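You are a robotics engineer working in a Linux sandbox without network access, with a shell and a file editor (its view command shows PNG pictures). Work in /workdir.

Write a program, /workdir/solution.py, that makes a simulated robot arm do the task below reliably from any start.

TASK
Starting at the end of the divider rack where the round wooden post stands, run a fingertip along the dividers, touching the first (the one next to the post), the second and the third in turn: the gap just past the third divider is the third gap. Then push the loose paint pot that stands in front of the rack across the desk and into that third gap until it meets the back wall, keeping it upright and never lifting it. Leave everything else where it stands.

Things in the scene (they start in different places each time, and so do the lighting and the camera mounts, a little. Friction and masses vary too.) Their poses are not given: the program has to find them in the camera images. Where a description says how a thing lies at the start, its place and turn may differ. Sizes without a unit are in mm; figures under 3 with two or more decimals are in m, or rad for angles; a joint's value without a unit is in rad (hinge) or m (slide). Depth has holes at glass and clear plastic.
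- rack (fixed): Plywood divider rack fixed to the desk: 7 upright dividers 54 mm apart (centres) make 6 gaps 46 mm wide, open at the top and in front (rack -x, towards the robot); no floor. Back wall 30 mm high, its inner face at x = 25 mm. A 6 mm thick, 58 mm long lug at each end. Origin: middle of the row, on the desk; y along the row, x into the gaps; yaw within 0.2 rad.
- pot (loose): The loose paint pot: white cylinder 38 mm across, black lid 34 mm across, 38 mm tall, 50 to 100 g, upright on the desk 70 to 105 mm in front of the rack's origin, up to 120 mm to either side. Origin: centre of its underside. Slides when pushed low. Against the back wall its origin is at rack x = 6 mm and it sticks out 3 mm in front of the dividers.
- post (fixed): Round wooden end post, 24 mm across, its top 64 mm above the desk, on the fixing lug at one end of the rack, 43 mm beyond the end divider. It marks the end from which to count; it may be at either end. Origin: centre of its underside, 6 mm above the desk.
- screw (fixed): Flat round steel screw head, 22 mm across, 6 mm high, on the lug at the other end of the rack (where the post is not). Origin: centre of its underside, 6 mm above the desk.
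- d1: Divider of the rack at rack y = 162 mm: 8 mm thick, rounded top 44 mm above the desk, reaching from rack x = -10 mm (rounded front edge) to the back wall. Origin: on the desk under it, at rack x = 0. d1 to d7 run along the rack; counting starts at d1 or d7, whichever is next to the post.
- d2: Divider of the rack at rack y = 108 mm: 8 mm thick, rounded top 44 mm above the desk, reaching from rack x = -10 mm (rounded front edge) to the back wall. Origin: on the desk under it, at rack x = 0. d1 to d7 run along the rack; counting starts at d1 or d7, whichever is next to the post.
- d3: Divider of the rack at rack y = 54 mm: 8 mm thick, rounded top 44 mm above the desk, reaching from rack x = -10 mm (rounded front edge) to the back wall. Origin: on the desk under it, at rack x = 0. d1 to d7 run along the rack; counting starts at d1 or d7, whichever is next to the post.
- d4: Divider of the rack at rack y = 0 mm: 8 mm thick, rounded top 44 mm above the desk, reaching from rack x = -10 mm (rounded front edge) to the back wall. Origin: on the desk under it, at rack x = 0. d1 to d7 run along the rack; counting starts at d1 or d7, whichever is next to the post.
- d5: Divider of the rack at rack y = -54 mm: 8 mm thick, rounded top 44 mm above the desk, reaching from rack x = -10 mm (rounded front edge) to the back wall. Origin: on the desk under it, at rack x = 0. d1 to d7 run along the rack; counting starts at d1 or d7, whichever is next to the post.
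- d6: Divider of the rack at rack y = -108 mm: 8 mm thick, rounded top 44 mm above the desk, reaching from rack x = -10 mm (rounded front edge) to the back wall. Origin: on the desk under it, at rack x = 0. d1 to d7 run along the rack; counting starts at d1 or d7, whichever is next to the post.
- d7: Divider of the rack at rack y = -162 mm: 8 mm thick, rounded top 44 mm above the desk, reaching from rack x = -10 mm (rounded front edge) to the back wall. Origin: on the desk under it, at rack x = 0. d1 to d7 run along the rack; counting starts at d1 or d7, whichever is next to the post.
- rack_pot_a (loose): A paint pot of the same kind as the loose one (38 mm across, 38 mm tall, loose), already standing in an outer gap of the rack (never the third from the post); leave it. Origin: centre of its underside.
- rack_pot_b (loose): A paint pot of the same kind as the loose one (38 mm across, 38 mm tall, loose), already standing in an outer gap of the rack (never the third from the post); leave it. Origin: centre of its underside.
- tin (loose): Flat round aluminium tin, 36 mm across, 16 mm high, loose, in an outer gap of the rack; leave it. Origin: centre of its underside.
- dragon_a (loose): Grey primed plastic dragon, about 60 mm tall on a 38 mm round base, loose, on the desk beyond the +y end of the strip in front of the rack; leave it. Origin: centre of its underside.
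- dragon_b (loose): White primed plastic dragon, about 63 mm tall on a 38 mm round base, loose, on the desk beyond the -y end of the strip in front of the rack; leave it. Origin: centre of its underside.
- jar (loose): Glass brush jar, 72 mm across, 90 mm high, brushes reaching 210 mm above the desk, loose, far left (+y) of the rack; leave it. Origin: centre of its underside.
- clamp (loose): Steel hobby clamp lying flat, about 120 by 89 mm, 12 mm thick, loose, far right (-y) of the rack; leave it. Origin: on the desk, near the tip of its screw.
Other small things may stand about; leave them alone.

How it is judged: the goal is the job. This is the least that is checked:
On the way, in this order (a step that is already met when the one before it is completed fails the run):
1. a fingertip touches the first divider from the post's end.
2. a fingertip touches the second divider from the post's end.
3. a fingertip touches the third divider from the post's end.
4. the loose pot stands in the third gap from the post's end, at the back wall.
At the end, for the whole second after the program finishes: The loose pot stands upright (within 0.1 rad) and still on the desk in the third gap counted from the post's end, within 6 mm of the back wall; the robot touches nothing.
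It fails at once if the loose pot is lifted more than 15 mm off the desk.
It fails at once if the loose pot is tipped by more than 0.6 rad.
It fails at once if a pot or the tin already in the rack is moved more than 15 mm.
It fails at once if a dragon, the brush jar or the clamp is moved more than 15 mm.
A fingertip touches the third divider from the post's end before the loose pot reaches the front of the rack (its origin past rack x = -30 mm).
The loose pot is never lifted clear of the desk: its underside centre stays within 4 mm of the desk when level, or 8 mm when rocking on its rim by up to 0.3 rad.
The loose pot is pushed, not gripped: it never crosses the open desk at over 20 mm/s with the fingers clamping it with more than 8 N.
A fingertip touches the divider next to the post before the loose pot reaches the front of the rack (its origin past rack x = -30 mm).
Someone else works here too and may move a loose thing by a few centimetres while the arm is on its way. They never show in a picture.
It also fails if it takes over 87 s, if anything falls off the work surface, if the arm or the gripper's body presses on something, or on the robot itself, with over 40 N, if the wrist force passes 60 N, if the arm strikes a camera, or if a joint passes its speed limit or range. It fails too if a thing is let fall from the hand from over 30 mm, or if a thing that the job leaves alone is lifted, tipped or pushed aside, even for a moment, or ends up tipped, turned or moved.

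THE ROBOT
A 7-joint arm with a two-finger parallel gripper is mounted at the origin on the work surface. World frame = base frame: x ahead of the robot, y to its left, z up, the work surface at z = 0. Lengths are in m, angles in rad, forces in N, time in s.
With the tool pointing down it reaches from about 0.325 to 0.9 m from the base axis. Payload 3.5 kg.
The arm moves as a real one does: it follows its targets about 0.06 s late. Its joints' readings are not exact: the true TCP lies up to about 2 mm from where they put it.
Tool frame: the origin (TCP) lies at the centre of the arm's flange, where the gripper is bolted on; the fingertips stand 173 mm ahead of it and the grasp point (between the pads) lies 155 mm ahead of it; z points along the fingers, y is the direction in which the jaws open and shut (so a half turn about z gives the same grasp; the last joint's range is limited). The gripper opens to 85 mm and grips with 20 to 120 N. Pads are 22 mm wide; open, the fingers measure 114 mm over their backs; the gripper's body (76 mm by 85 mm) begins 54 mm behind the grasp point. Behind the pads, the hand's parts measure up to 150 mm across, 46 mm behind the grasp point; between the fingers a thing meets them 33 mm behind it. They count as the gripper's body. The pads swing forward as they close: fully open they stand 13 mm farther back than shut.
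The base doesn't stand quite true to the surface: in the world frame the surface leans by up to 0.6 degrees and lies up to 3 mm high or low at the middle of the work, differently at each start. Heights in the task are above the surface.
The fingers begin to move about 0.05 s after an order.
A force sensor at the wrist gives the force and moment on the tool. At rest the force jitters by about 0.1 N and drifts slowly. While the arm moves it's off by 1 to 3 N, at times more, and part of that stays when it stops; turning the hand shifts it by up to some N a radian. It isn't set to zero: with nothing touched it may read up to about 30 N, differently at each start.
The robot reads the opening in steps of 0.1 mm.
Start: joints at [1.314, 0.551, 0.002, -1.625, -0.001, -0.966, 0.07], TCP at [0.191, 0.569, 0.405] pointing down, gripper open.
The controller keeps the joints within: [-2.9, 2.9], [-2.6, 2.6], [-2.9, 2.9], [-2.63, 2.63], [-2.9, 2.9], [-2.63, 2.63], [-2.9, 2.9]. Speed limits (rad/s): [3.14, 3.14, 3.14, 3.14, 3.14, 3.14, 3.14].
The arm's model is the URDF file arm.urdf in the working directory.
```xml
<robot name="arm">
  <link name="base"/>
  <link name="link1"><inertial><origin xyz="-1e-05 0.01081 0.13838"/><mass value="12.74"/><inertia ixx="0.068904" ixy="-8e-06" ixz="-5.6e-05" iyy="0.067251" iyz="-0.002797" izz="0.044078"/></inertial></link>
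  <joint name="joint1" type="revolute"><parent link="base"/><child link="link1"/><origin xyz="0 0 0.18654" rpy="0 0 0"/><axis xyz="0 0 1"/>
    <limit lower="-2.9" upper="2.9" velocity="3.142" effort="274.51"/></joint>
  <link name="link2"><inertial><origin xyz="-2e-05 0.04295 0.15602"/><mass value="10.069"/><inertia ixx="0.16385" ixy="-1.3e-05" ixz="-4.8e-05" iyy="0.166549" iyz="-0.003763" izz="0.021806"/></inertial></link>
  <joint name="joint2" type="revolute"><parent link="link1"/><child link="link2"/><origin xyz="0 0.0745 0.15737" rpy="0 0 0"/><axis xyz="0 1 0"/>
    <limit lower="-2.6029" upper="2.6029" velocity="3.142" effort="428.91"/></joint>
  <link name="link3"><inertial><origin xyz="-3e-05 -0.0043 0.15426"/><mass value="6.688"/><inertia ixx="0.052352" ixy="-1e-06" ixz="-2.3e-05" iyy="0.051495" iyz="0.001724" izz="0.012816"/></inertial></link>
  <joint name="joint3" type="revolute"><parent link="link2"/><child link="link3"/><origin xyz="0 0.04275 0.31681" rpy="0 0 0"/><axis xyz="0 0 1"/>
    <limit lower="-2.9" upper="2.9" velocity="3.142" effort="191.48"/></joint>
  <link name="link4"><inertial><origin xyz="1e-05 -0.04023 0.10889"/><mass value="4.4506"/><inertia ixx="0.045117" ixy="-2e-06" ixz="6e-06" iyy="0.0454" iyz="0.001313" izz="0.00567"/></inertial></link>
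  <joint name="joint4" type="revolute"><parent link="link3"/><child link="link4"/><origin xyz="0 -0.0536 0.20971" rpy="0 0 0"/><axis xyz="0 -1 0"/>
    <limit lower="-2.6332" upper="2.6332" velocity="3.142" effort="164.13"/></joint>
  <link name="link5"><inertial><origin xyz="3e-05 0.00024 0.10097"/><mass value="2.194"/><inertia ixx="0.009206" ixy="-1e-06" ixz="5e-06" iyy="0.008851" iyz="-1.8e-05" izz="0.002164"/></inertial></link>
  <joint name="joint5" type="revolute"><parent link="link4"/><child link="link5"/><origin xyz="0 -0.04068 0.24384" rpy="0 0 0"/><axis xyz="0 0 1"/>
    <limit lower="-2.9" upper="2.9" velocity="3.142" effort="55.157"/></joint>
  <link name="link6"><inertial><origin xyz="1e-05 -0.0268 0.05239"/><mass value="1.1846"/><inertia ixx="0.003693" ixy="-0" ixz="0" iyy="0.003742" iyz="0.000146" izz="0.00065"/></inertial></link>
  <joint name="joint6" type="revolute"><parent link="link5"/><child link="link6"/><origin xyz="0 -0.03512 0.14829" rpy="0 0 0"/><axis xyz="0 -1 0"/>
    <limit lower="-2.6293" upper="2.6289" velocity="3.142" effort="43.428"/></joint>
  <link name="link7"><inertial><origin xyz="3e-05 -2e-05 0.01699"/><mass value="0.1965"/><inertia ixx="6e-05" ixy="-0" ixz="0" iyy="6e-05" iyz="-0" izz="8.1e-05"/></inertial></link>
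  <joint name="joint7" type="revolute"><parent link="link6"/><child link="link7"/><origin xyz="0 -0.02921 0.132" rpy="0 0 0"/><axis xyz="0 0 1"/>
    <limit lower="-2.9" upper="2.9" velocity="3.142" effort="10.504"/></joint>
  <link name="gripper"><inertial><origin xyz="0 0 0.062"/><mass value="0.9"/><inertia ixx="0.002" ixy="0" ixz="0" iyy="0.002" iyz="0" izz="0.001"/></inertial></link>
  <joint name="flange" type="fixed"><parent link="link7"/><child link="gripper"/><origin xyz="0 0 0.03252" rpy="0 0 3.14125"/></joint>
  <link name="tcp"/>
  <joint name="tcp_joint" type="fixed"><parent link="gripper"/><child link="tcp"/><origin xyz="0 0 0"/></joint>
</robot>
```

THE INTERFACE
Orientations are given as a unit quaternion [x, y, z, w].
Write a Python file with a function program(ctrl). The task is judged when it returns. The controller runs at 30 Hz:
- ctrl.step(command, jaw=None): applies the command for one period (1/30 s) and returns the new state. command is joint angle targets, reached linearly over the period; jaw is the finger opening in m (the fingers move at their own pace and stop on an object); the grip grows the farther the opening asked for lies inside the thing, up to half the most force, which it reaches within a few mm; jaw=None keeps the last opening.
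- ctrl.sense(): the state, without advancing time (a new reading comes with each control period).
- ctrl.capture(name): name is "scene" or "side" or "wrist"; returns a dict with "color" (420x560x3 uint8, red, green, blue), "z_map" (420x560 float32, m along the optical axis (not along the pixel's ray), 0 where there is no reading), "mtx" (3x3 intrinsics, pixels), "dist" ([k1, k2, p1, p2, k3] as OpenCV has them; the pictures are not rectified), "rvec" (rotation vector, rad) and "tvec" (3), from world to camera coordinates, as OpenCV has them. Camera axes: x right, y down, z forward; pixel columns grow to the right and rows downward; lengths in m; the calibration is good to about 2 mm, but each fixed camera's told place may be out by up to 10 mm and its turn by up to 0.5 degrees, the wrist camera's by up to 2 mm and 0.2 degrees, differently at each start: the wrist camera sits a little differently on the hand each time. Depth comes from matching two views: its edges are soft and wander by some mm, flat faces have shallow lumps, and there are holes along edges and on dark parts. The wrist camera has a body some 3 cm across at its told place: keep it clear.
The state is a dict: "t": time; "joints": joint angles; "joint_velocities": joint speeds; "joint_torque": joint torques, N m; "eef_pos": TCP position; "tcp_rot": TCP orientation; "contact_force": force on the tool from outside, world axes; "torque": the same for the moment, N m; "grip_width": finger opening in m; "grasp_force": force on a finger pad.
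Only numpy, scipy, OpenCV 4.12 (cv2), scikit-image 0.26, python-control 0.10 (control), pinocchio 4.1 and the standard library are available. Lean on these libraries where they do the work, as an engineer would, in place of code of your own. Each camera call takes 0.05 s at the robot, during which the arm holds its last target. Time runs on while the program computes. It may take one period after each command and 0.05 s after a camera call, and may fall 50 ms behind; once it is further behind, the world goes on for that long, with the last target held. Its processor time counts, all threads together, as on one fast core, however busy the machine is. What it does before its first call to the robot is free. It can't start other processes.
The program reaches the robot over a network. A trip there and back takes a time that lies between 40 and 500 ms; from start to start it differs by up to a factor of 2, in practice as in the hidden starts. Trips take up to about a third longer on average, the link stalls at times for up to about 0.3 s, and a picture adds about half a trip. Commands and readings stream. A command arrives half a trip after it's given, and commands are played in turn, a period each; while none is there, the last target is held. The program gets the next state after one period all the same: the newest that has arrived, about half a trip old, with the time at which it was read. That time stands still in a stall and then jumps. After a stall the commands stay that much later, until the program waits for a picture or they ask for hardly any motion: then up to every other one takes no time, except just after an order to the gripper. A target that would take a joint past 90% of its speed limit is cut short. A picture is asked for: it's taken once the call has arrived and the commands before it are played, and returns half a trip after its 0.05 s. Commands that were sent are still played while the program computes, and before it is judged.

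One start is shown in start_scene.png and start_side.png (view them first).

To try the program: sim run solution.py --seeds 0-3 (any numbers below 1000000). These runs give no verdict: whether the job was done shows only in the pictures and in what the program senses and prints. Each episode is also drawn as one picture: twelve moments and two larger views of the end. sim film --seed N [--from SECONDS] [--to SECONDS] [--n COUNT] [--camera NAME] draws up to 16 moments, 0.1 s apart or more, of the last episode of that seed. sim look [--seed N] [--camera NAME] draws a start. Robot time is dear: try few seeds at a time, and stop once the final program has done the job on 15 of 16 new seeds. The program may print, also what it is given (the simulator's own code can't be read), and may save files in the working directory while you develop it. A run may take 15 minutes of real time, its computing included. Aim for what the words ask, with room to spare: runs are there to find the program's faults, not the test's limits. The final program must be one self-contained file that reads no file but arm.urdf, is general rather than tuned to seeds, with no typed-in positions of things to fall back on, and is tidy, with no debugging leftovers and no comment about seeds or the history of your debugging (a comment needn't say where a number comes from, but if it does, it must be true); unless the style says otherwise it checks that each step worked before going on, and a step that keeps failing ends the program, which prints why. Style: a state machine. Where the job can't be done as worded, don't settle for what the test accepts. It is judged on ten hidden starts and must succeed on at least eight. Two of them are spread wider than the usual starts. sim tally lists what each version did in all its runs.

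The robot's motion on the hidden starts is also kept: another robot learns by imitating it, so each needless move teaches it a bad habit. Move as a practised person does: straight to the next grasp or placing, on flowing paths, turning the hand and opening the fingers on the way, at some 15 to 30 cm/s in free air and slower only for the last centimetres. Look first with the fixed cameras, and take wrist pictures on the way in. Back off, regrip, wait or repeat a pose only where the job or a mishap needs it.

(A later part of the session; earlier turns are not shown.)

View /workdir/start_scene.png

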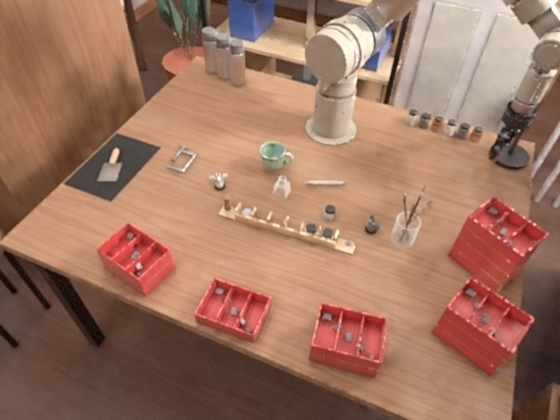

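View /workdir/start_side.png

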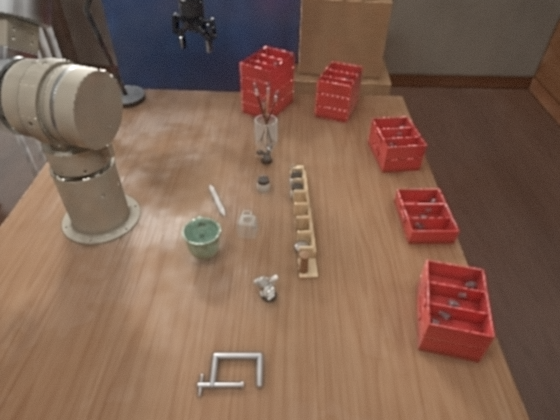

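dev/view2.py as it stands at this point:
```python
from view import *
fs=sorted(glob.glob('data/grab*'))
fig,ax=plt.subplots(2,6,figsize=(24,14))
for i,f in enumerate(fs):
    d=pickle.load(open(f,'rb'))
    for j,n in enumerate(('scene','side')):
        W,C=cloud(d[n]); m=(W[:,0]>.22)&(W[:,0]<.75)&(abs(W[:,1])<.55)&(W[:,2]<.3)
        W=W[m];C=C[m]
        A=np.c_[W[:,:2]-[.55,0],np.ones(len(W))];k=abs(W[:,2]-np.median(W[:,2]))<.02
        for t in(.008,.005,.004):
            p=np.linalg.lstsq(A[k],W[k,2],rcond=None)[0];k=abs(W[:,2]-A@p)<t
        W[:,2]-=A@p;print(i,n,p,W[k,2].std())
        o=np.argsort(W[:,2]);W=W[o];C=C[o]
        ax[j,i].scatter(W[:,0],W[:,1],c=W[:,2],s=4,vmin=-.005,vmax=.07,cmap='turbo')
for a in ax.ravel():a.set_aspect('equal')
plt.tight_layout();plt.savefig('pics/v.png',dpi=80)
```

```bash
cd /workdir; cat > solution.py <<'E'
"""Count three dividers with a fingertip, then push the paint pot into the third gap.

The job runs as a state machine (class Job). A pose is (x, y, z, heading) of the
point between the fingertips, with the tool pointing down; the heading is the
direction of the tool's x axis, which is the side the wrist camera sits on and
the side that pushes. Rack coordinates measure z from the desk. Units: m, rad, N, s.
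"""
from collections import Counter, deque
from dataclasses import dataclass, replace
from enum import Enum, auto
from itertools import product

import cv2
import numpy as np
import pinocchio as pin
from scipy import ndimage

# Rack and pot, in rack coordinates.
PITCH = 0.054
END_DIVIDER_Y = 3 * PITCH
DIVIDER_TOP = 0.044
DIVIDER_MID_X = 0.0075
RACK_FRONT_X = -0.013           # pots standing in the rack stick out this far
WALL_MID_X = 0.029
WALL_TOP = 0.030
POST_Y = 0.205
POST_TOP = 0.064
POT_RADIUS = 0.019
LID_RADIUS = 0.017
POT_TOP = 0.038
SEATED_X = 0.006                # pot centre when it stands against the back wall
GATE_X = -0.025                 # pot centre when it is lined up in front of the gap
BRUSH_TOP = 0.215
GLASS_TOP = 0.070               # assumed for things that give no depth

# Robot.
DT = 1 / 30
TIP_LENGTH = 0.173
PAD_HALF_WIDTH = 0.011
JOINT_LIMITS = np.array([2.9, 2.6, 2.9, 2.63, 2.9, 2.63, 2.9]) - 0.03
MIN_REACH = 0.345
STIFFNESS = 9000.0              # N/m, fingertips pressing down
# Boxes round the nearly shut hand: (centre x, half x, half y, underside above the tips).
HAND_BOXES = np.array([
    (0.000, 0.012, 0.024, 0.000),   # fingertips
    (0.000, 0.016, 0.046, 0.042),   # knuckles
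    (0.000, 0.020, 0.068, 0.060),   # linkage
    (0.000, 0.040, 0.045, 0.072),   # body
    (0.015, 0.070, 0.055, 0.120),   # camera and wrist
])

# Motion.
FREE_SPEED = 0.28
NEAR_SPEED = 0.15
PUSH_SPEED = 0.08
MEET_SPEED = 0.04
CREEP_SPEED = 0.008
ACCELERATION = 0.7
TURN_RATE = 1.3
TURN_LEVER = 0.05               # m of path that one radian of turning counts for
HOP_HEIGHT = 0.008
HOVER_HEIGHT = 0.080
HOVER_BEHIND = 0.045
DESCENT_BEHIND = 0.040

# Pushing: the pot nests between the front edges of the slightly parted pads.
SHUT_JAW = 0.001
PUSH_JAW = 0.019
PUSH_HEIGHT = 0.010
NEST_DEPTH = PAD_HALF_WIDTH + np.sqrt(POT_RADIUS ** 2 - (PUSH_JAW / 2) ** 2)
MIN_TURN_RADIUS = 0.022
CRAB = 0.2                      # the hand turns ahead of the pot's route by up to this

# Feeling for a surface.
TOUCH_FORCE = 3.5
BUMP_FORCE = 14.0
LEAD = 0.0012                   # how far a creeping target may run ahead of the readings
OVERTRAVEL = 0.005

MAX_TRIES = 3
TIME_BUDGET = 72.0


class State(Enum):
    SURVEY = auto()
    FIX_RACK = auto()
    COUNT = auto()
    FIND_POT = auto()
    PUSH = auto()
    SEAT = auto()
    CHECK = auto()
    DONE = auto()


class Setback(Exception):
    """A step did not work; `resume` is the state to try again from, None to give up."""

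    def __init__(self, reason, resume=None):
        super().__init__(reason)
        self.resume = resume


# ---------------------------------------------------------------- geometry

def unit(heading):
    heading = np.asarray(heading)
    return np.stack([np.cos(heading), np.sin(heading)], axis=-1)


def rotated(xy, angle):
    c, s = np.cos(angle), np.sin(angle)
    x, y = xy[..., 0], xy[..., 1]
    return np.stack([c * x - s * y, s * x + c * y], axis=-1)


def shifted(pose, ahead=0.0, up=0.0):
    return pose + np.r_[ahead * unit(pose[3]), up, 0.0]


def bezier(controls, count=60):
    """Points along the cubic Bezier curves with control points [..., 4, dim]."""
    t = np.linspace(0, 1, count)[:, None]
    return np.hstack([(1 - t) ** 3, 3 * t * (1 - t) ** 2, 3 * t * t * (1 - t), t ** 3]) @ np.array(controls)


def rounded(poses, radii):
    """The polyline through `poses`, each inner corner cut from its radius away."""
    pieces = [poses[0][None]]
    for before, corner, after, radius in zip(poses, poses[1:], poses[2:], radii):
        a, b = (leg * min(0.5, radius / max(np.linalg.norm(leg[:3]), 1e-6))
                for leg in (before - corner, after - corner))
        pieces.append(bezier([corner + a, corner + a / 3, corner + b / 3, corner + b], 20))
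    return np.vstack(pieces + [poses[-1][None]])


@dataclass
class Rack:
    """The rack's frame. `desk` holds (a, b, c) of the desk plane z = a x + b y + c."""
    origin: np.ndarray
    yaw: float
    desk: np.ndarray
    side: int = 1               # the sign of rack y at the post's end

    def divider_y(self, number):
        return self.side * (END_DIVIDER_Y - (number - 1) * PITCH)

    @property
    def gap_y(self):
        return (self.divider_y(3) + self.divider_y(4)) / 2

    def to_world(self, local):
        """Points or poses from rack to world coordinates."""
        world = np.array(local, float)
        world[..., :2] = self.origin + rotated(world[..., :2], self.yaw)
        world[..., 2] += world[..., :2] @ self.desk[:2] + self.desk[2]
        world[..., 3:] += self.yaw
        return world

    def to_local(self, world):
        local = np.array(world, float)
        local[..., 2] -= local[..., :2] @ self.desk[:2] + self.desk[2]
        local[..., :2] = rotated(local[..., :2] - self.origin, -self.yaw)
        local[..., 3:] -= self.yaw
        return local


# -------------------------------------------------------------- perception

class View:
    """A depth picture as world points, with the desk plane fitted to them."""

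    def __init__(self, picture, stride=1):
        self.picture = picture
        rows, cols = picture["z_map"].shape
        pixels = np.stack(np.meshgrid(np.arange(0, cols, stride), np.arange(0, rows, stride)), axis=-1)
        normal = cv2.undistortPoints(pixels.reshape(-1, 1, 2).astype(float),
                                     np.asarray(picture["mtx"]), np.asarray(picture["dist"]))
        rotation = cv2.Rodrigues(np.asarray(picture["rvec"], float))[0]
        self.eye = -np.ravel(picture["tvec"]) @ rotation
        self.rays = np.dstack([normal.reshape(pixels.shape), np.ones(pixels.shape[:2])]) @ rotation
        depth = picture["z_map"][::stride, ::stride]
        self.valid = depth > 0
        self.grid = self.eye + self.rays * depth[..., None]
        self.points = self.grid[self.valid]

    def fit_desk(self):
        p = self.points[::7]
        p = p[(p[:, 0] > 0.25) & (p[:, 0] < 0.8) & (abs(p[:, 1]) < 0.6) & (abs(p[:, 2]) < 0.035)]
        if len(p) < 300:
            raise Setback("the desk is not in the picture")
        terms = np.c_[p[:, :2], np.ones(len(p))]
        plane = np.array([0.0, 0.0, np.median(p[:, 2])])
        for band in (0.015, 0.007, 0.004, 0.003):
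            near = abs(p[:, 2] - terms @ plane) < band
            plane = np.linalg.lstsq(terms[near], p[near, 2], rcond=None)[0]
        return plane

    def covered_by(self, corners):
        """Mask of the pixels that the convex hull of the world points `corners` covers."""
        pic = self.picture
        pixels = cv2.projectPoints(corners, *(np.asarray(pic[k], float) for k in ("rvec", "tvec", "mtx", "dist")))[0]
        mask = np.zeros(pic["z_map"].shape, np.uint8)
        return cv2.fillConvexPoly(mask, cv2.convexHull(np.int32(np.round(pixels))), 1) > 0


class HeightMap:
    """The highest point seen in each cell of a grid; -inf where nothing was seen."""

    def __init__(self, points, low, high, cell):
        self.cell = cell
        axes = [np.arange(a, b, cell) for a, b in zip(low, high)]
        self.xy = np.stack(np.meshgrid(*axes, indexing="ij"), axis=-1)
        self.top = np.full(self.xy.shape[:2], -np.inf)
        index = np.round((points[:, :2] - low) / cell).astype(int)
        inside = ((index >= 0) & (index < self.top.shape)).all(axis=1)
        np.maximum.at(self.top, tuple(index[inside].T), points[inside, 2])

    def offsets(self, half_x, half_y):
        """The xy offsets of the cells of a template."""
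        nx, ny = int(half_x / self.cell), int(half_y / self.cell)
        return np.moveaxis(np.mgrid[-nx:nx + 1, -ny:ny + 1], 0, -1) * self.cell

    @staticmethod
    def match(layer, template):
        return cv2.filter2D(np.float32(layer), -1, np.float32(template), borderType=cv2.BORDER_CONSTANT)

    def find_disc(self, radius, height, band, allowed):
        """Centre and quality (1 at best) of the best level disc centred in the cells `allowed`."""
        on = abs(self.top - height) < band
        off = ~on & np.isfinite(self.top) & (self.top < HOVER_HEIGHT - 0.005)
        distance = np.linalg.norm(self.offsets(2 * radius, 2 * radius), axis=-1)
        disc = distance <= radius
        surround = (distance > radius + 2 * self.cell) & (distance < 1.6 * radius)
        score = (self.match(on, 1.0 * disc - surround) - self.match(off, disc)) / disc.sum()
        score[~allowed] = -1
        peak = np.unravel_index(score.argmax(), score.shape)
        close = np.linalg.norm(self.xy - self.xy[peak], axis=-1) < radius / 2
        weight = np.clip(score[close] - score[peak] + 0.1, 0, None)
        return weight @ self.xy[close] / weight.sum(), score[peak]


def spot_rack(view):
    """The rack's rough pose and the post's end, from a fixed camera."""
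    level = Rack(np.zeros(2), 0.0, view.fit_desk())
    heights = HeightMap(level.to_local(view.points), (0.33, -0.6), (0.85, 0.6), 0.004)
    raised = 1.0 * (heights.top > 0.018) - 2.0 * (heights.top > 0.08)
    offsets = heights.offsets(0.14, 0.25)
    best, rack = -np.inf, None
    for yaw in np.arange(-0.36, 0.361, 0.02):
        x, y = np.moveaxis(rotated(offsets, -yaw), -1, 0)
        along = abs(y) < END_DIVIDER_Y + 0.006
        wall = abs(x - WALL_MID_X + 0.002) < 0.008
        template = np.select(
            [wall & along, wall & (abs(y) < POST_Y), (x > -0.01) & (x < WALL_MID_X) & along,
             (x > WALL_MID_X) & (x < 0.06) & along], [1.0, -1.0, 0.3, -1.0])
        score = heights.match(raised, np.maximum(template, 0)) - heights.match(abs(raised), np.maximum(-template, 0))
        score /= template[template > 0].sum()
        if score.max() > best:
            best = score.max()
            rack = replace(level, origin=heights.xy.reshape(-1, 2)[score.argmax()], yaw=yaw)
    if best < 0.35:
        return None
    local = rack.to_local(view.points)
    tall = local[(local[:, 2] > 0.04) & (local[:, 2] < 0.075), :2]
    votes = {side: np.sum(np.linalg.norm(tall - (0, side * POST_Y), axis=1) < 0.02) for side in (1, -1)}
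    return replace(rack, side=max(votes, key=votes.get))


def fit_rack(view, rough):
    """The rack's exact pose from a wrist picture of the post's end, None if no post is there."""
    rack = replace(rough, desk=view.fit_desk())
    post = np.array([0.0, rack.side * POST_Y])
    heights = HeightMap(rack.to_local(view.points), post - 0.07, post + 0.07, 0.0015)
    seen, quality = heights.find_disc(0.011, POST_TOP, 0.005, np.linalg.norm(heights.xy - post, axis=-1) < 0.045)
    if quality < 0.5:
        return None
    rack.origin = rack.origin + rotated(seen - post, rack.yaw)

    # Line the dividers' crests and the wall's top up with where they belong.
    height = rack.to_local(view.grid)[..., 2]
    level = ndimage.maximum_filter(height, 3) - ndimage.minimum_filter(height, 3) < 0.005
    crests = view.grid[view.valid & (abs(height - DIVIDER_TOP) < 0.0025)]
    wall = view.grid[view.valid & level & (abs(height - WALL_TOP) < 0.002)]
    for band in (0.012, 0.009, 0.006, 0.006):
        c, w = rack.to_local(crests), rack.to_local(wall)
        c_error = c[:, 1] - np.clip(np.round(c[:, 1] / PITCH), -3, 3) * PITCH
        w_error = w[:, 0] - WALL_MID_X
        on_c = (abs(c_error) < band) & (abs(c[:, 0] - DIVIDER_MID_X) < 0.012 + band)
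        on_w = (abs(w_error) < band) & (abs(w[:, 1]) < END_DIVIDER_Y)
        if min(on_c.sum(), on_w.sum()) < 100:
            return None
        terms = np.vstack([np.c_[0 * c_error, 1 + 0 * c_error, c[:, 0]][on_c],
                           np.c_[1 + 0 * w_error, 0 * w_error, -w[:, 1]][on_w]])
        step = np.linalg.lstsq(terms, np.r_[c_error[on_c], w_error[on_w]], rcond=None)[0]
        rack.origin = rack.origin + rotated(step[:2], rack.yaw)
        rack.yaw += step[2]
    return rack


def find_pot(view, rack, close_up=True):
    """The loose pot's centre in rack xy, by its level lid; None if it is not seen upright."""
    cell, band, needed = (0.0015, 0.003, 0.55) if close_up else (0.004, 0.010, 0.25)
    heights = HeightMap(rack.to_local(view.points), (-0.22, -0.23), (0.05, 0.23), cell)
    x, y = heights.xy[..., 0], heights.xy[..., 1]
    allowed = (x < RACK_FRONT_X - 0.015) & (abs(y) < 0.195)
    if close_up:
        allowed |= (x < SEATED_X + 0.008) & (abs(y - rack.gap_y) < PITCH / 2)
    centre, quality = heights.find_disc(LID_RADIUS, POT_TOP, band, allowed)
    return centre if quality > needed else None


def map_obstacles(view, rack, pot, hand):
    """Everything but the loose pot, as columns (x, y, top) in rack coordinates."""
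    # The rack and the pot are blanked out: their soft edges trail over the free desk.
    boxes = [((-0.018, 0.040), (-0.24, 0.24), (0, DIVIDER_TOP + 0.004)),
             ((-0.018, 0.018), rack.side * POST_Y + np.array([-0.018, 0.018]), (0, POST_TOP + 0.004))]
    if pot is not None:
        boxes.append((*(pot[:, None] + [-0.024, 0.024]), (0, POT_TOP + 0.004)))
    other = ~np.any([view.covered_by(rack.to_world(list(product(*box)))) for box in boxes], axis=0)

    solid = rack.to_local(view.grid[view.valid & other])
    solid = solid[(solid[:, 2] > 0.010) & (solid[:, 2] < BRUSH_TOP + 0.01)]
    solid[solid[:, 2] > 0.11, 2] = BRUSH_TOP    # thin brushes show only in part
    rays = view.rays[ndimage.binary_opening(~view.valid, np.ones((5, 5))) & other]
    desk_z = rack.to_world(np.zeros(3))[2]
    glass = rack.to_local(view.eye + rays * (desk_z - view.eye[2]) / rays[:, 2:])
    glass[:, 2] = GLASS_TOP

    heights = HeightMap(np.vstack([solid, glass]), (-0.45, -0.6), (0.15, 0.7), 0.006)
    columns = np.dstack([heights.xy, heights.top])[np.isfinite(heights.top)]
    world = rack.to_world(columns)[:, :2]
    not_robot = (np.linalg.norm(world, axis=1) > 0.2) & (np.linalg.norm(world - hand[:2], axis=1) > 0.11)

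    front = [(RACK_FRONT_X, y, DIVIDER_TOP) for y in np.arange(-0.19, 0.191, 0.005) if abs(y - rack.gap_y) > 0.028]
    post = [(x, rack.side * POST_Y + y, POST_TOP) for x, y in 0.012 * unit(np.arange(8) * np.pi / 4)]
    return np.vstack([columns[not_robot], front, post])


# ---------------------------------------------------------------- planning

def hand_clearance(poses, columns):
    """For each pose, the distance from the hand to the nearest column."""
    middle = poses[:, :2].mean(axis=0)
    extent = np.linalg.norm(poses[:, :2] - middle, axis=1).max()
    columns = columns[(np.linalg.norm(columns[:, :2] - middle, axis=1) < extent + 0.13)
                      & (columns[:, 2] > poses[:, 2].min() - 0.06)]
    xy = rotated(columns[:, :2] - poses[:, None, :2], -poses[:, 3:])
    below = poses[:, 2:3] - columns[:, 2]
    nearest = np.full(len(poses), 1.0)
    for centre, half_x, half_y, underside in HAND_BOXES:
        gaps = (abs(xy[..., 0] - centre) - half_x, abs(xy[..., 1]) - half_y, below + underside)
        nearest = np.minimum(nearest, sum(np.maximum(g, 0) ** 2 for g in gaps).min(axis=1, initial=1.0))
    return np.sqrt(nearest)


def cheapest_clear(paths, costs, columns, wanted):
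    """The path that best trades its cost against coming closer than `wanted` to anything."""
    best, choice = np.inf, None
    for i in np.argsort(costs):
        if costs[i] >= best:
            break
        shortfall = np.maximum(wanted - hand_clearance(paths[i][::3], columns), 0)
        total = costs[i] + 10 * (shortfall.max() + shortfall.mean())
        if total < best:
            best, choice = total, paths[i]
    return choice


def plan_flight(start, goal, columns, rack):
    """A smooth path through free air that comes down on `goal`; rack coordinates."""
    leg = goal - start
    sideways = np.r_[unit(np.arctan2(leg[1], leg[0]) + np.pi / 2), 0, 0]
    paths = []
    for rise, late, bulge in product((-0.04, 0.0, 0.04, 0.08), (2 / 3, 1.0), (0.0, -0.07, 0.07)):
        inner = np.array([start + leg / 3, start + late * leg]) + bulge * sideways
        inner[:, 2] = np.maximum(inner[:, 2], max(start[2], goal[2]) + rise)
        path = bezier([start, *inner, goal])
        if np.linalg.norm(rack.to_world(path)[:, :2], axis=1).min() > MIN_REACH:
            paths.append(path)
    if not paths:
        raise Setback("the rack is out of reach")
    lengths = np.linalg.norm(np.diff(paths, axis=1)[..., :3], axis=-1).sum(axis=1)
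    return cheapest_clear(paths, lengths, columns, 0.04)


def plan_push(pot, gap_y, columns):
    """Hand poses that come up behind the pot and steer it in one curve to the gap's mouth.

    The first pose is where the fingers come down; at the second they meet the pot.
    """
    if pot[0] > GATE_X - 0.005 and abs(pot[1] - gap_y) < 0.006:
        meet = np.array([pot[0] - NEST_DEPTH, pot[1], PUSH_HEIGHT, 0.0])
        return np.array([shifted(meet, NEST_DEPTH - DESCENT_BEHIND), meet])

    gate = np.array([max(GATE_X, min(pot[0] + 0.02, -0.012)), gap_y])
    span = np.linalg.norm(gate - pot)
    handles = np.array([0.2, 0.35, 0.5]) * span
    routes = bezier([[pot, pot + a * unit(heading), gate - (b, 0), gate]
                     for heading, a, b in product(np.arange(-2.2, 2.21, 0.1), handles, handles)], 48)
    tangents = np.gradient(routes, axis=1, edge_order=2)
    steps = np.linalg.norm(tangents, axis=-1)
    courses = np.unwrap(np.arctan2(tangents[..., 1], tangents[..., 0]), axis=1)
    curvature = (abs(np.gradient(courses, axis=1)) / steps).max(axis=1)
    costs = steps.sum(axis=1) + 0.002 * curvature + 0.025 * abs(np.diff(courses, axis=1)).sum(axis=1)

    nearby = columns[np.linalg.norm(columns[:, :2] - pot, axis=1) < span + 0.06, :2]
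    room = np.linalg.norm(routes[:, ::4, None] - nearby, axis=-1).min(axis=2, initial=1.0) - POT_RADIUS
    usable = ((curvature < 1 / MIN_TURN_RADIUS) & (abs(courses[:, -1]) < 0.1)
              & (room.min(axis=1) > np.minimum(0.005, room[:, 0] - 0.001)))
    paths = []
    for route, course in zip(routes[usable], courses[usable]):
        heading = course - CRAB * np.tanh(course / (2 * CRAB))
        poses = np.c_[route - NEST_DEPTH * unit(heading), np.full(len(route), PUSH_HEIGHT), heading]
        paths.append(np.vstack([shifted(poses[0], NEST_DEPTH - DESCENT_BEHIND), poses]))
    path = cheapest_clear(paths, costs[usable], columns, 0.015)
    if path is None or hand_clearance(path, columns).min() < 0.002:
        raise Setback("there is no room to push the pot to the gap")
    return path


def timed(path, speeds):
    """One pose per control period along `path`, from rest to rest, within the speeds given."""
    weights = (1, 1, 1, TURN_LEVER)
    along = np.r_[0, np.cumsum(np.linalg.norm(np.diff(path, axis=0) * weights, axis=1) + 1e-9)]
    s, ds = np.linspace(0, along[-1], int(along[-1] / 0.0005) + 3, retstep=True)
    poses = np.column_stack([np.interp(s, along, column) for column in path.T])
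    tangent = ndimage.gaussian_filter1d(np.gradient(poses, ds, axis=0), min(0.1 * len(s), 20), axis=0, mode="nearest")
    bend = np.linalg.norm(np.gradient(tangent[:, :3], ds, axis=0), axis=1)
    speed = np.min([np.interp(s, along, np.broadcast_to(speeds, len(path))),
                    np.sqrt(ACCELERATION / (bend + 1e-6)),
                    TURN_RATE / (abs(tangent[:, 3]) + 1e-6)], axis=0)
    speed[[0, -1]] = 0
    gain = 2 * ACCELERATION * s
    squared = np.minimum.accumulate(speed ** 2 - gain) + gain
    squared = np.minimum.accumulate((squared + gain)[::-1])[::-1] - gain
    speed = np.sqrt(np.maximum(squared, 1e-12))
    times = np.r_[0, np.cumsum(2 * ds / (speed[1:] + speed[:-1]))]
    clock = np.arange(-DT, times[-1] + 3 * DT, DT)
    samples = np.column_stack([np.interp(clock, times, column) for column in poses.T])
    return ndimage.uniform_filter1d(samples, 5, axis=0, mode="nearest")


# --------------------------------------------------------------------- arm

class Arm:
    """Moves the fingertips along paths in world coordinates and feels for contact."""

    def __init__(self, ctrl):
        self.ctrl = ctrl
        self.model = pin.buildModelFromUrdf("arm.urdf")
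        self.data = self.model.createData()
        self.tcp = self.model.getFrameId("tcp")
        self.state = ctrl.sense()
        self.joints = np.array(self.state["joints"], float)
        self.target = self.reading()
        self.forces = deque([np.array(self.state["contact_force"])], maxlen=7)

    def reading(self):
        """The fingertips' pose by the newest joint readings."""
        pin.framesForwardKinematics(self.model, self.data, np.array(self.state["joints"], float))
        frame = self.data.oMf[self.tcp]
        return np.r_[frame.translation + TIP_LENGTH * frame.rotation[:, 2],
                     np.arctan2(frame.rotation[1, 0], frame.rotation[0, 0])]

    def solve(self, pose):
        """Joint angles for `pose`; joint 3 stays put, which keeps the elbow up."""
        c, s = unit(pose[3])
        rotation = np.array([[c, s, 0], [s, -c, 0], [0, 0, -1]])
        joints, moving = self.joints.copy(), [0, 1, 3, 4, 5, 6]
        for _ in range(20):
            jacobian = pin.computeFrameJacobian(self.model, self.data, joints, self.tcp, pin.LOCAL_WORLD_ALIGNED)
            frame = pin.updateFramePlacement(self.model, self.data, self.tcp)
            error = np.r_[pose[:3] + (0, 0, TIP_LENGTH) - frame.translation, pin.log3(rotation @ frame.rotation.T)]
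            if abs(error).max() < 1e-6 and (abs(joints) < JOINT_LIMITS).all():
                return joints
            joints[moving] += np.linalg.solve(jacobian[:, moving], error)
        raise Setback("a pose is out of the arm's reach")

    def step(self, pose, jaw=None):
        self.joints, self.target = self.solve(pose), pose
        self.state = self.ctrl.step(self.joints, jaw)
        self.forces.append(np.array(self.state["contact_force"]))

    def look(self, camera, stride=1):
        picture = self.ctrl.capture(camera)
        self.state = self.ctrl.sense()
        return View(picture, stride)

    def follow(self, path, speeds, jaw=None):
        for pose in timed(path, speeds):
            self.step(pose, jaw)

    def follow_unless_blocked(self, path, speeds):
        """Follow `path`; on a bump, go back to before it and return False."""
        rest = np.array(self.state["contact_force"])
        poses = timed(path, speeds)
        for i, pose in enumerate(poses):
            self.step(pose)
            if min(np.linalg.norm(f - rest) for f in list(self.forces)[-2:]) > BUMP_FORCE:
                stuck = np.linalg.norm(poses[:i + 1, :3] - self.reading()[:3], axis=1).argmin()
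                self.follow(np.vstack([pose, poses[max(stuck - 4, 0):i + 1][::-1]]), PUSH_SPEED)
                return False
        return True

    def feel(self, path, speeds, direction, doubt):
        """Follow `path`, then creep on along `direction` until something pushes back.

        The surface is expected no more than `doubt` before the path's end. Returns how far
        past that end it was met, or None. The readings arrive late, so the creeping target
        is kept within LEAD of them: that bounds the force however slow the link is.
        """
        end, poses, rest, depth = path[-1], list(timed(path, speeds)), None, 0.0
        deadline = self.state["t"] + len(poses) * DT + 5.0
        while self.state["t"] < deadline:
            offset = self.reading()[:3] - end[:3]
            reached = offset @ direction
            if rest is None and reached > -doubt and np.linalg.norm(offset) < doubt + 0.004:
                rest = np.median(self.forces, axis=0)
            if rest is not None:
                if min((rest - f) @ direction for f in list(self.forces)[-2:]) > TOUCH_FORCE:
                    return reached
                if reached > OVERTRAVEL:
                    return None
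                if not poses:
                    depth = np.clip(reached + LEAD, depth, depth + CREEP_SPEED * DT)
            self.step(poses.pop(0) if poses else end + np.r_[depth * direction, 0])
        return None


# ----------------------------------------------------------- state machine

class Job:
    def __init__(self, ctrl):
        self.arm = Arm(ctrl)
        self.rack = None
        self.pot = None             # rack xy, as last seen
        self.obstacles = None
        self.route = None
        self.counted = 0
        self.crest = None           # the dividers' height as the fingertip felt it
        self.failures = Counter()

    def run(self):
        steps = {State.SURVEY: self.survey, State.FIX_RACK: self.fix_rack, State.COUNT: self.count,
                 State.FIND_POT: self.find_pot, State.PUSH: self.push, State.SEAT: self.seat,
                 State.CHECK: self.check}
        state = State.SURVEY
        while state is not State.DONE:
            try:
                state = steps[state]()
            except Setback as setback:
                self.failures[state] += 1
                if (setback.resume is None or self.failures[state] >= MAX_TRIES
                        or self.arm.state["t"] > TIME_BUDGET):
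                    print(f"Giving up in {state.name}: {setback}.")
                    return
                print(f"{state.name}: {setback}; trying again.")
                state = setback.resume
        print("Done: the pot stands at the back of the third gap.")

    def report(self, text):
        print(f"{self.arm.state['t']:5.1f} s  {text}")

    def here(self):
        return self.rack.to_local(self.arm.target)

    def survey(self):
        """Find the rack, the pot and what is in the way with the scene camera."""
        view = self.arm.look("scene")
        self.rack = spot_rack(view)
        if self.rack is None:
            raise Setback("the rack is not in the picture", State.SURVEY)
        self.pot = find_pot(view, self.rack, close_up=False)
        self.obstacles = map_obstacles(view, self.rack, self.pot, self.arm.target)
        # From here on, heights are for the arm: the fixed camera's own are too far out.
        self.rack.desk = np.zeros(3)
        return State.FIX_RACK

    def fix_rack(self):
        """Fly in towards the post's end, shutting the fingers, and measure the rack on the way."""
        goal = np.array([-0.03, self.rack.side * 0.145, 0.12, 0.0])
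        path = plan_flight(self.here(), goal, self.obstacles, self.rack)
        self.arm.follow(self.rack.to_world(path), FREE_SPEED, SHUT_JAW)
        rack = fit_rack(self.arm.look("wrist", 2), self.rack)
        if rack is None:
            if not self.counted:
                self.rack.side *= -1
            raise Setback("no post at this end of the rack", State.FIX_RACK)
        self.rack = rack
        self.report(f"rack at {np.round(rack.origin, 3)}, yaw {rack.yaw:.2f}, post at its {'+' if rack.side > 0 else '-'}y end")
        return State.COUNT

    def count(self):
        """Bring the fingertips down on the next divider's crest until it is felt."""
        here = self.here()
        if self.crest is None:
            height, doubt, slow = DIVIDER_TOP, 0.0035, CREEP_SPEED
        else:
            height, doubt, slow = self.crest - 0.0006, 0.0018, 3 * CREEP_SPEED
        goal = np.array([DIVIDER_MID_X, self.rack.divider_y(self.counted + 1), height, 0.0])
        above = shifted(goal, up=doubt)
        if here[2] > DIVIDER_TOP + 0.02:
            arc = bezier([here, (2 * here + above) / 3, shifted(above, up=0.025), above])
        else:
            lead = 0.12 * (above - here) * (1, 1, 0, 0)
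            arc = bezier([here, shifted(here, up=HOP_HEIGHT) + lead, shifted(above, up=HOP_HEIGHT) - lead, above])
        speeds = np.r_[np.full(len(arc) - 1, NEAR_SPEED), slow, slow]
        past = self.arm.feel(self.rack.to_world(np.vstack([arc, goal])), speeds, np.array([0, 0, -1.0]), doubt)
        if past is None:
            self.crest = None
            self.rise_clear()
            raise Setback(f"divider {self.counted + 1} was not felt", State.FIX_RACK)
        self.crest = height - past
        self.counted += 1
        self.report(f"touched divider {self.counted}, {1000 * self.crest:.1f} mm above the desk")
        return State.COUNT if self.counted < 3 else State.FIND_POT

    def find_pot(self):
        """Swing round behind the pot, parting the fingers, and see where it stands now."""
        here = self.here()
        if self.pot is None:
            goal = np.array([-0.14, 0.0, BRUSH_TOP + 0.03, 0.0])
            path = plan_flight(here, goal, self.obstacles, self.rack)
        else:
            start = plan_push(self.pot, self.rack.gap_y, self.obstacles)[0]
            goal = shifted(start, DESCENT_BEHIND - HOVER_BEHIND, HOVER_HEIGHT - PUSH_HEIGHT)
            inner = np.array([here + 0.05 * (goal - here), here + 0.6 * (goal - here)])
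            inner[:, 2] = np.maximum(inner[:, 2], (HOVER_HEIGHT - 0.005, HOVER_HEIGHT + 0.005))
            path = bezier([here, *inner, goal])
        self.arm.follow(self.rack.to_world(path), FREE_SPEED, PUSH_JAW)
        expected, self.pot = self.pot, find_pot(self.arm.look("wrist", 2), self.rack)
        if self.pot is None:
            raise Setback("the pot is not in the wrist picture", State.FIND_POT)
        self.report(f"pot at rack {np.round(1000 * self.pot, 1)} mm")
        if expected is None:
            return State.FIND_POT
        self.route = plan_push(self.pot, self.rack.gap_y, self.obstacles)
        return State.PUSH

    def push(self):
        """Come down behind the pot and steer it to the gap's mouth; see that it came along."""
        here, low, meet = self.here(), self.route[0], self.route[1]
        over = shifted(low, up=POT_TOP + 0.008 - PUSH_HEIGHT)
        descent = rounded([here, over, low, meet], (0.015, 0.010))
        speeds = np.r_[np.interp(descent[:, 2], (PUSH_HEIGHT, over[2]), (MEET_SPEED, NEAR_SPEED)),
                       np.full(len(self.route) - 2, PUSH_SPEED)]
        if not self.arm.follow_unless_blocked(self.rack.to_world(np.vstack([descent, self.route[2:]])), speeds):
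            self.rise_clear()
            raise Setback("the hand met something on its way", State.FIND_POT)
        self.pot = find_pot(self.arm.look("wrist", 2), self.rack)
        nest = shifted(self.here(), NEST_DEPTH)[:2]
        if self.pot is None or np.linalg.norm(self.pot - nest) > 0.007:
            self.rise_clear()
            raise Setback("the pot slipped off the fingers", State.FIND_POT)
        self.report(f"pot at the gap's mouth, {1000 * (self.pot[1] - self.rack.gap_y):.1f} mm off its middle")
        return State.SEAT

    def seat(self):
        """Push the pot straight in until the back wall is felt."""
        here, doubt = self.here(), 0.0025
        goal = here + (max(SEATED_X - self.pot[0], 0) + 0.0005, self.rack.gap_y - self.pot[1], 0, 0)
        near = shifted(goal, -min(doubt, goal[0] - here[0]))
        run = (near[0] - here[0]) / 4
        path = np.vstack([bezier([here, shifted(here, run), shifted(near, -3 * run), near]), goal])
        speeds = np.r_[np.full(len(path) - 2, MEET_SPEED), CREEP_SPEED, CREEP_SPEED]
        past = self.arm.feel(self.rack.to_world(path), speeds, np.r_[unit(self.rack.yaw), 0], doubt)
        self.pot = np.array([SEATED_X, self.rack.gap_y])
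        if past is None:
            self.rise_clear()
            raise Setback("the back wall was not felt", State.FIND_POT)
        self.report("felt the back wall")
        return State.CHECK

    def check(self):
        """Draw the hand away and see that the pot stands upright at the wall."""
        self.rise_clear()
        self.pot = find_pot(self.arm.look("wrist", 2), self.rack)
        if self.pot is None:
            raise Setback("the pot is not seen upright", State.FIND_POT)
        short, aside = SEATED_X - self.pot[0], self.pot[1] - self.rack.gap_y
        self.report(f"pot {1000 * short:.1f} mm from the back wall, {1000 * aside:.1f} mm off the gap's middle")
        if short > 0.003 or abs(aside) > 0.008:
            raise Setback("the pot is not at the back wall", State.FIND_POT)
        return State.DONE

    def rise_clear(self):
        """Back away from what is in front of the fingers, curving up above the rack."""
        here = self.here()
        up = max(POST_TOP + 0.005 - here[2], 0.005)
        back = shifted(here, -0.012)
        self.arm.follow(self.rack.to_world(rounded([here, back, shifted(back, -0.004, up)], [0.006])), NEAR_SPEED)


def program(ctrl):
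    Job(ctrl).run()
E
cat > dev/off.py <<'E'
import sys,time,glob,pickle;sys.path.insert(0,'.')
import numpy as np, solution as S
import matplotlib; matplotlib.use('Agg'); import matplotlib.pyplot as plt
np.set_printoptions(precision=4,suppress=True)
fs=sorted(glob.glob('data/grab*'))
fig,ax=plt.subplots(2,6,figsize=(24,15))
for i,f in enumerate(fs):
    d=pickle.load(open(f,'rb'));T=[time.process_time()]
    v=S.View(d['scene']);T.append(time.process_time())
    r=S.spot_rack(v);T.append(time.process_time())
    pot=S.find_pot(v,r,False);T.append(time.process_time())
    hand=np.array([.19,.569,.232,1.247]);ob=S.map_obstacles(v,r,pot,hand);T.append(time.process_time())
    L=r.to_local(v.points);r.desk=np.zeros(3)
    fl=S.plan_flight(r.to_local(hand),np.array([-.03,r.side*.145,.12,0]),ob,r);T.append(time.process_time())
    pp=S.plan_push(pot,r.gap_y,ob);T.append(time.process_time())
    r2=S.spot_rack(S.View(d['side']))
    print(i,r.origin,r.yaw,r.side,pot,len(ob),np.diff(T),'\n   side',r2 and (r2.origin,r2.yaw,r2.side),'clear',S.hand_clearance(fl,ob).min(),S.hand_clearance(pp,ob).min(),len(S.timed(fl,.28))/30)
    L=L[(abs(L[:,1])<.3)&(L[:,0]>-.2)&(L[:,0]<.08)];L=L[np.argsort(L[:,2])]
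    a=ax[0,i];a.scatter(L[:,0],L[:,1],c=L[:,2],s=12,vmin=0,vmax=.07,cmap='turbo')
    for k in range(-3,4):a.plot([-.01,.025],[k*.054]*2,'k')
    a.plot([.029]*2,[-.166,.166],'k');a.plot(0,r.side*.205,'kx');a.plot(*pot,'k+');a.plot(pp[:,0],pp[:,1],'w');a.plot(*(pp[1:,:2]+S.NEST_DEPTH*S.unit(pp[1:,3])).T,'r')
    a=ax[1,i];a.scatter(ob[:,0],ob[:,1],c=ob[:,2],s=5,vmin=0,vmax=.25,cmap='turbo');a.scatter(fl[:,0],fl[:,1],c=fl[:,2],s=15,vmin=0,vmax=.25,cmap='turbo')
for a in ax.ravel():a.set_aspect('equal')
plt.tight_layout();plt.savefig('pics/v.png',dpi=80)
E
OMP_NUM_THREADS=1 OPENBLAS_NUM_THREADS=1 python dev/off.py
```

View /workdir/pics/v.png

```text
0 [ 0.566 -0.044] 0.04000000000000037 -1 [-0.0841  0.0579] 1661 [0.0495 0.1756 0.0145 0.0197 0.008  0.0129] 
   side (array([ 0.566, -0.04 ]), np.float64(0.04000000000000037), -1) clear 0.06311568435485933 0.024778853941664854 3.566666666666667
1 [ 0.574 -0.092] -0.1599999999999998 -1 [-0.0822 -0.02  ] 1836 [0.023  0.1686 0.012  0.016  0.007  0.0208] 
   side (array([ 0.582, -0.092]), np.float64(-0.1599999999999998), -1) clear 0.06311568435485933 0.013478674412619863 3.6666666666666665
2 [0.542 0.136] 0.1800000000000005 -1 [-0.0811 -0.046 ] 1885 [0.0256 0.1602 0.0118 0.0148 0.0062 0.0108] 
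   side (array([0.538, 0.132]), np.float64(0.1800000000000005), -1) clear 0.06311568435485933 0.02417454699894391 3.0
3 [0.594 0.044] -0.19999999999999984 -1 [-0.104   0.0546] 2789 [0.0236 0.1703 0.0129 0.0168 0.0074 0.0448] 
   side (array([0.598, 0.04 ]), np.float64(-0.19999999999999984), -1) clear 0.06311568435485933 0.008723124703331683 3.2666666666666666
4 [0.598 0.052] -0.1599999999999998 -1 [-0.0758  0.1218] 2729 [0.0233 0.1661 0.0117 0.0153 0.0068 0.0339] 
   side (array([0.598, 0.056]), np.float64(-0.1599999999999998), -1) clear 0.06129565347928659 0.01952233972124809 3.2666666666666666
5 [0.598 0.148] -0.07999999999999974 1 [-0.0734  0.0914] 2331 [0.0224 0.1614 0.012  0.0151 0.0165 0.0119] 
   side (array([0.59 , 0.152]), np.float64(-0.09999999999999976), 1) clear 0.04229202857889108 0.017347649062706146 2.466666666666667
```

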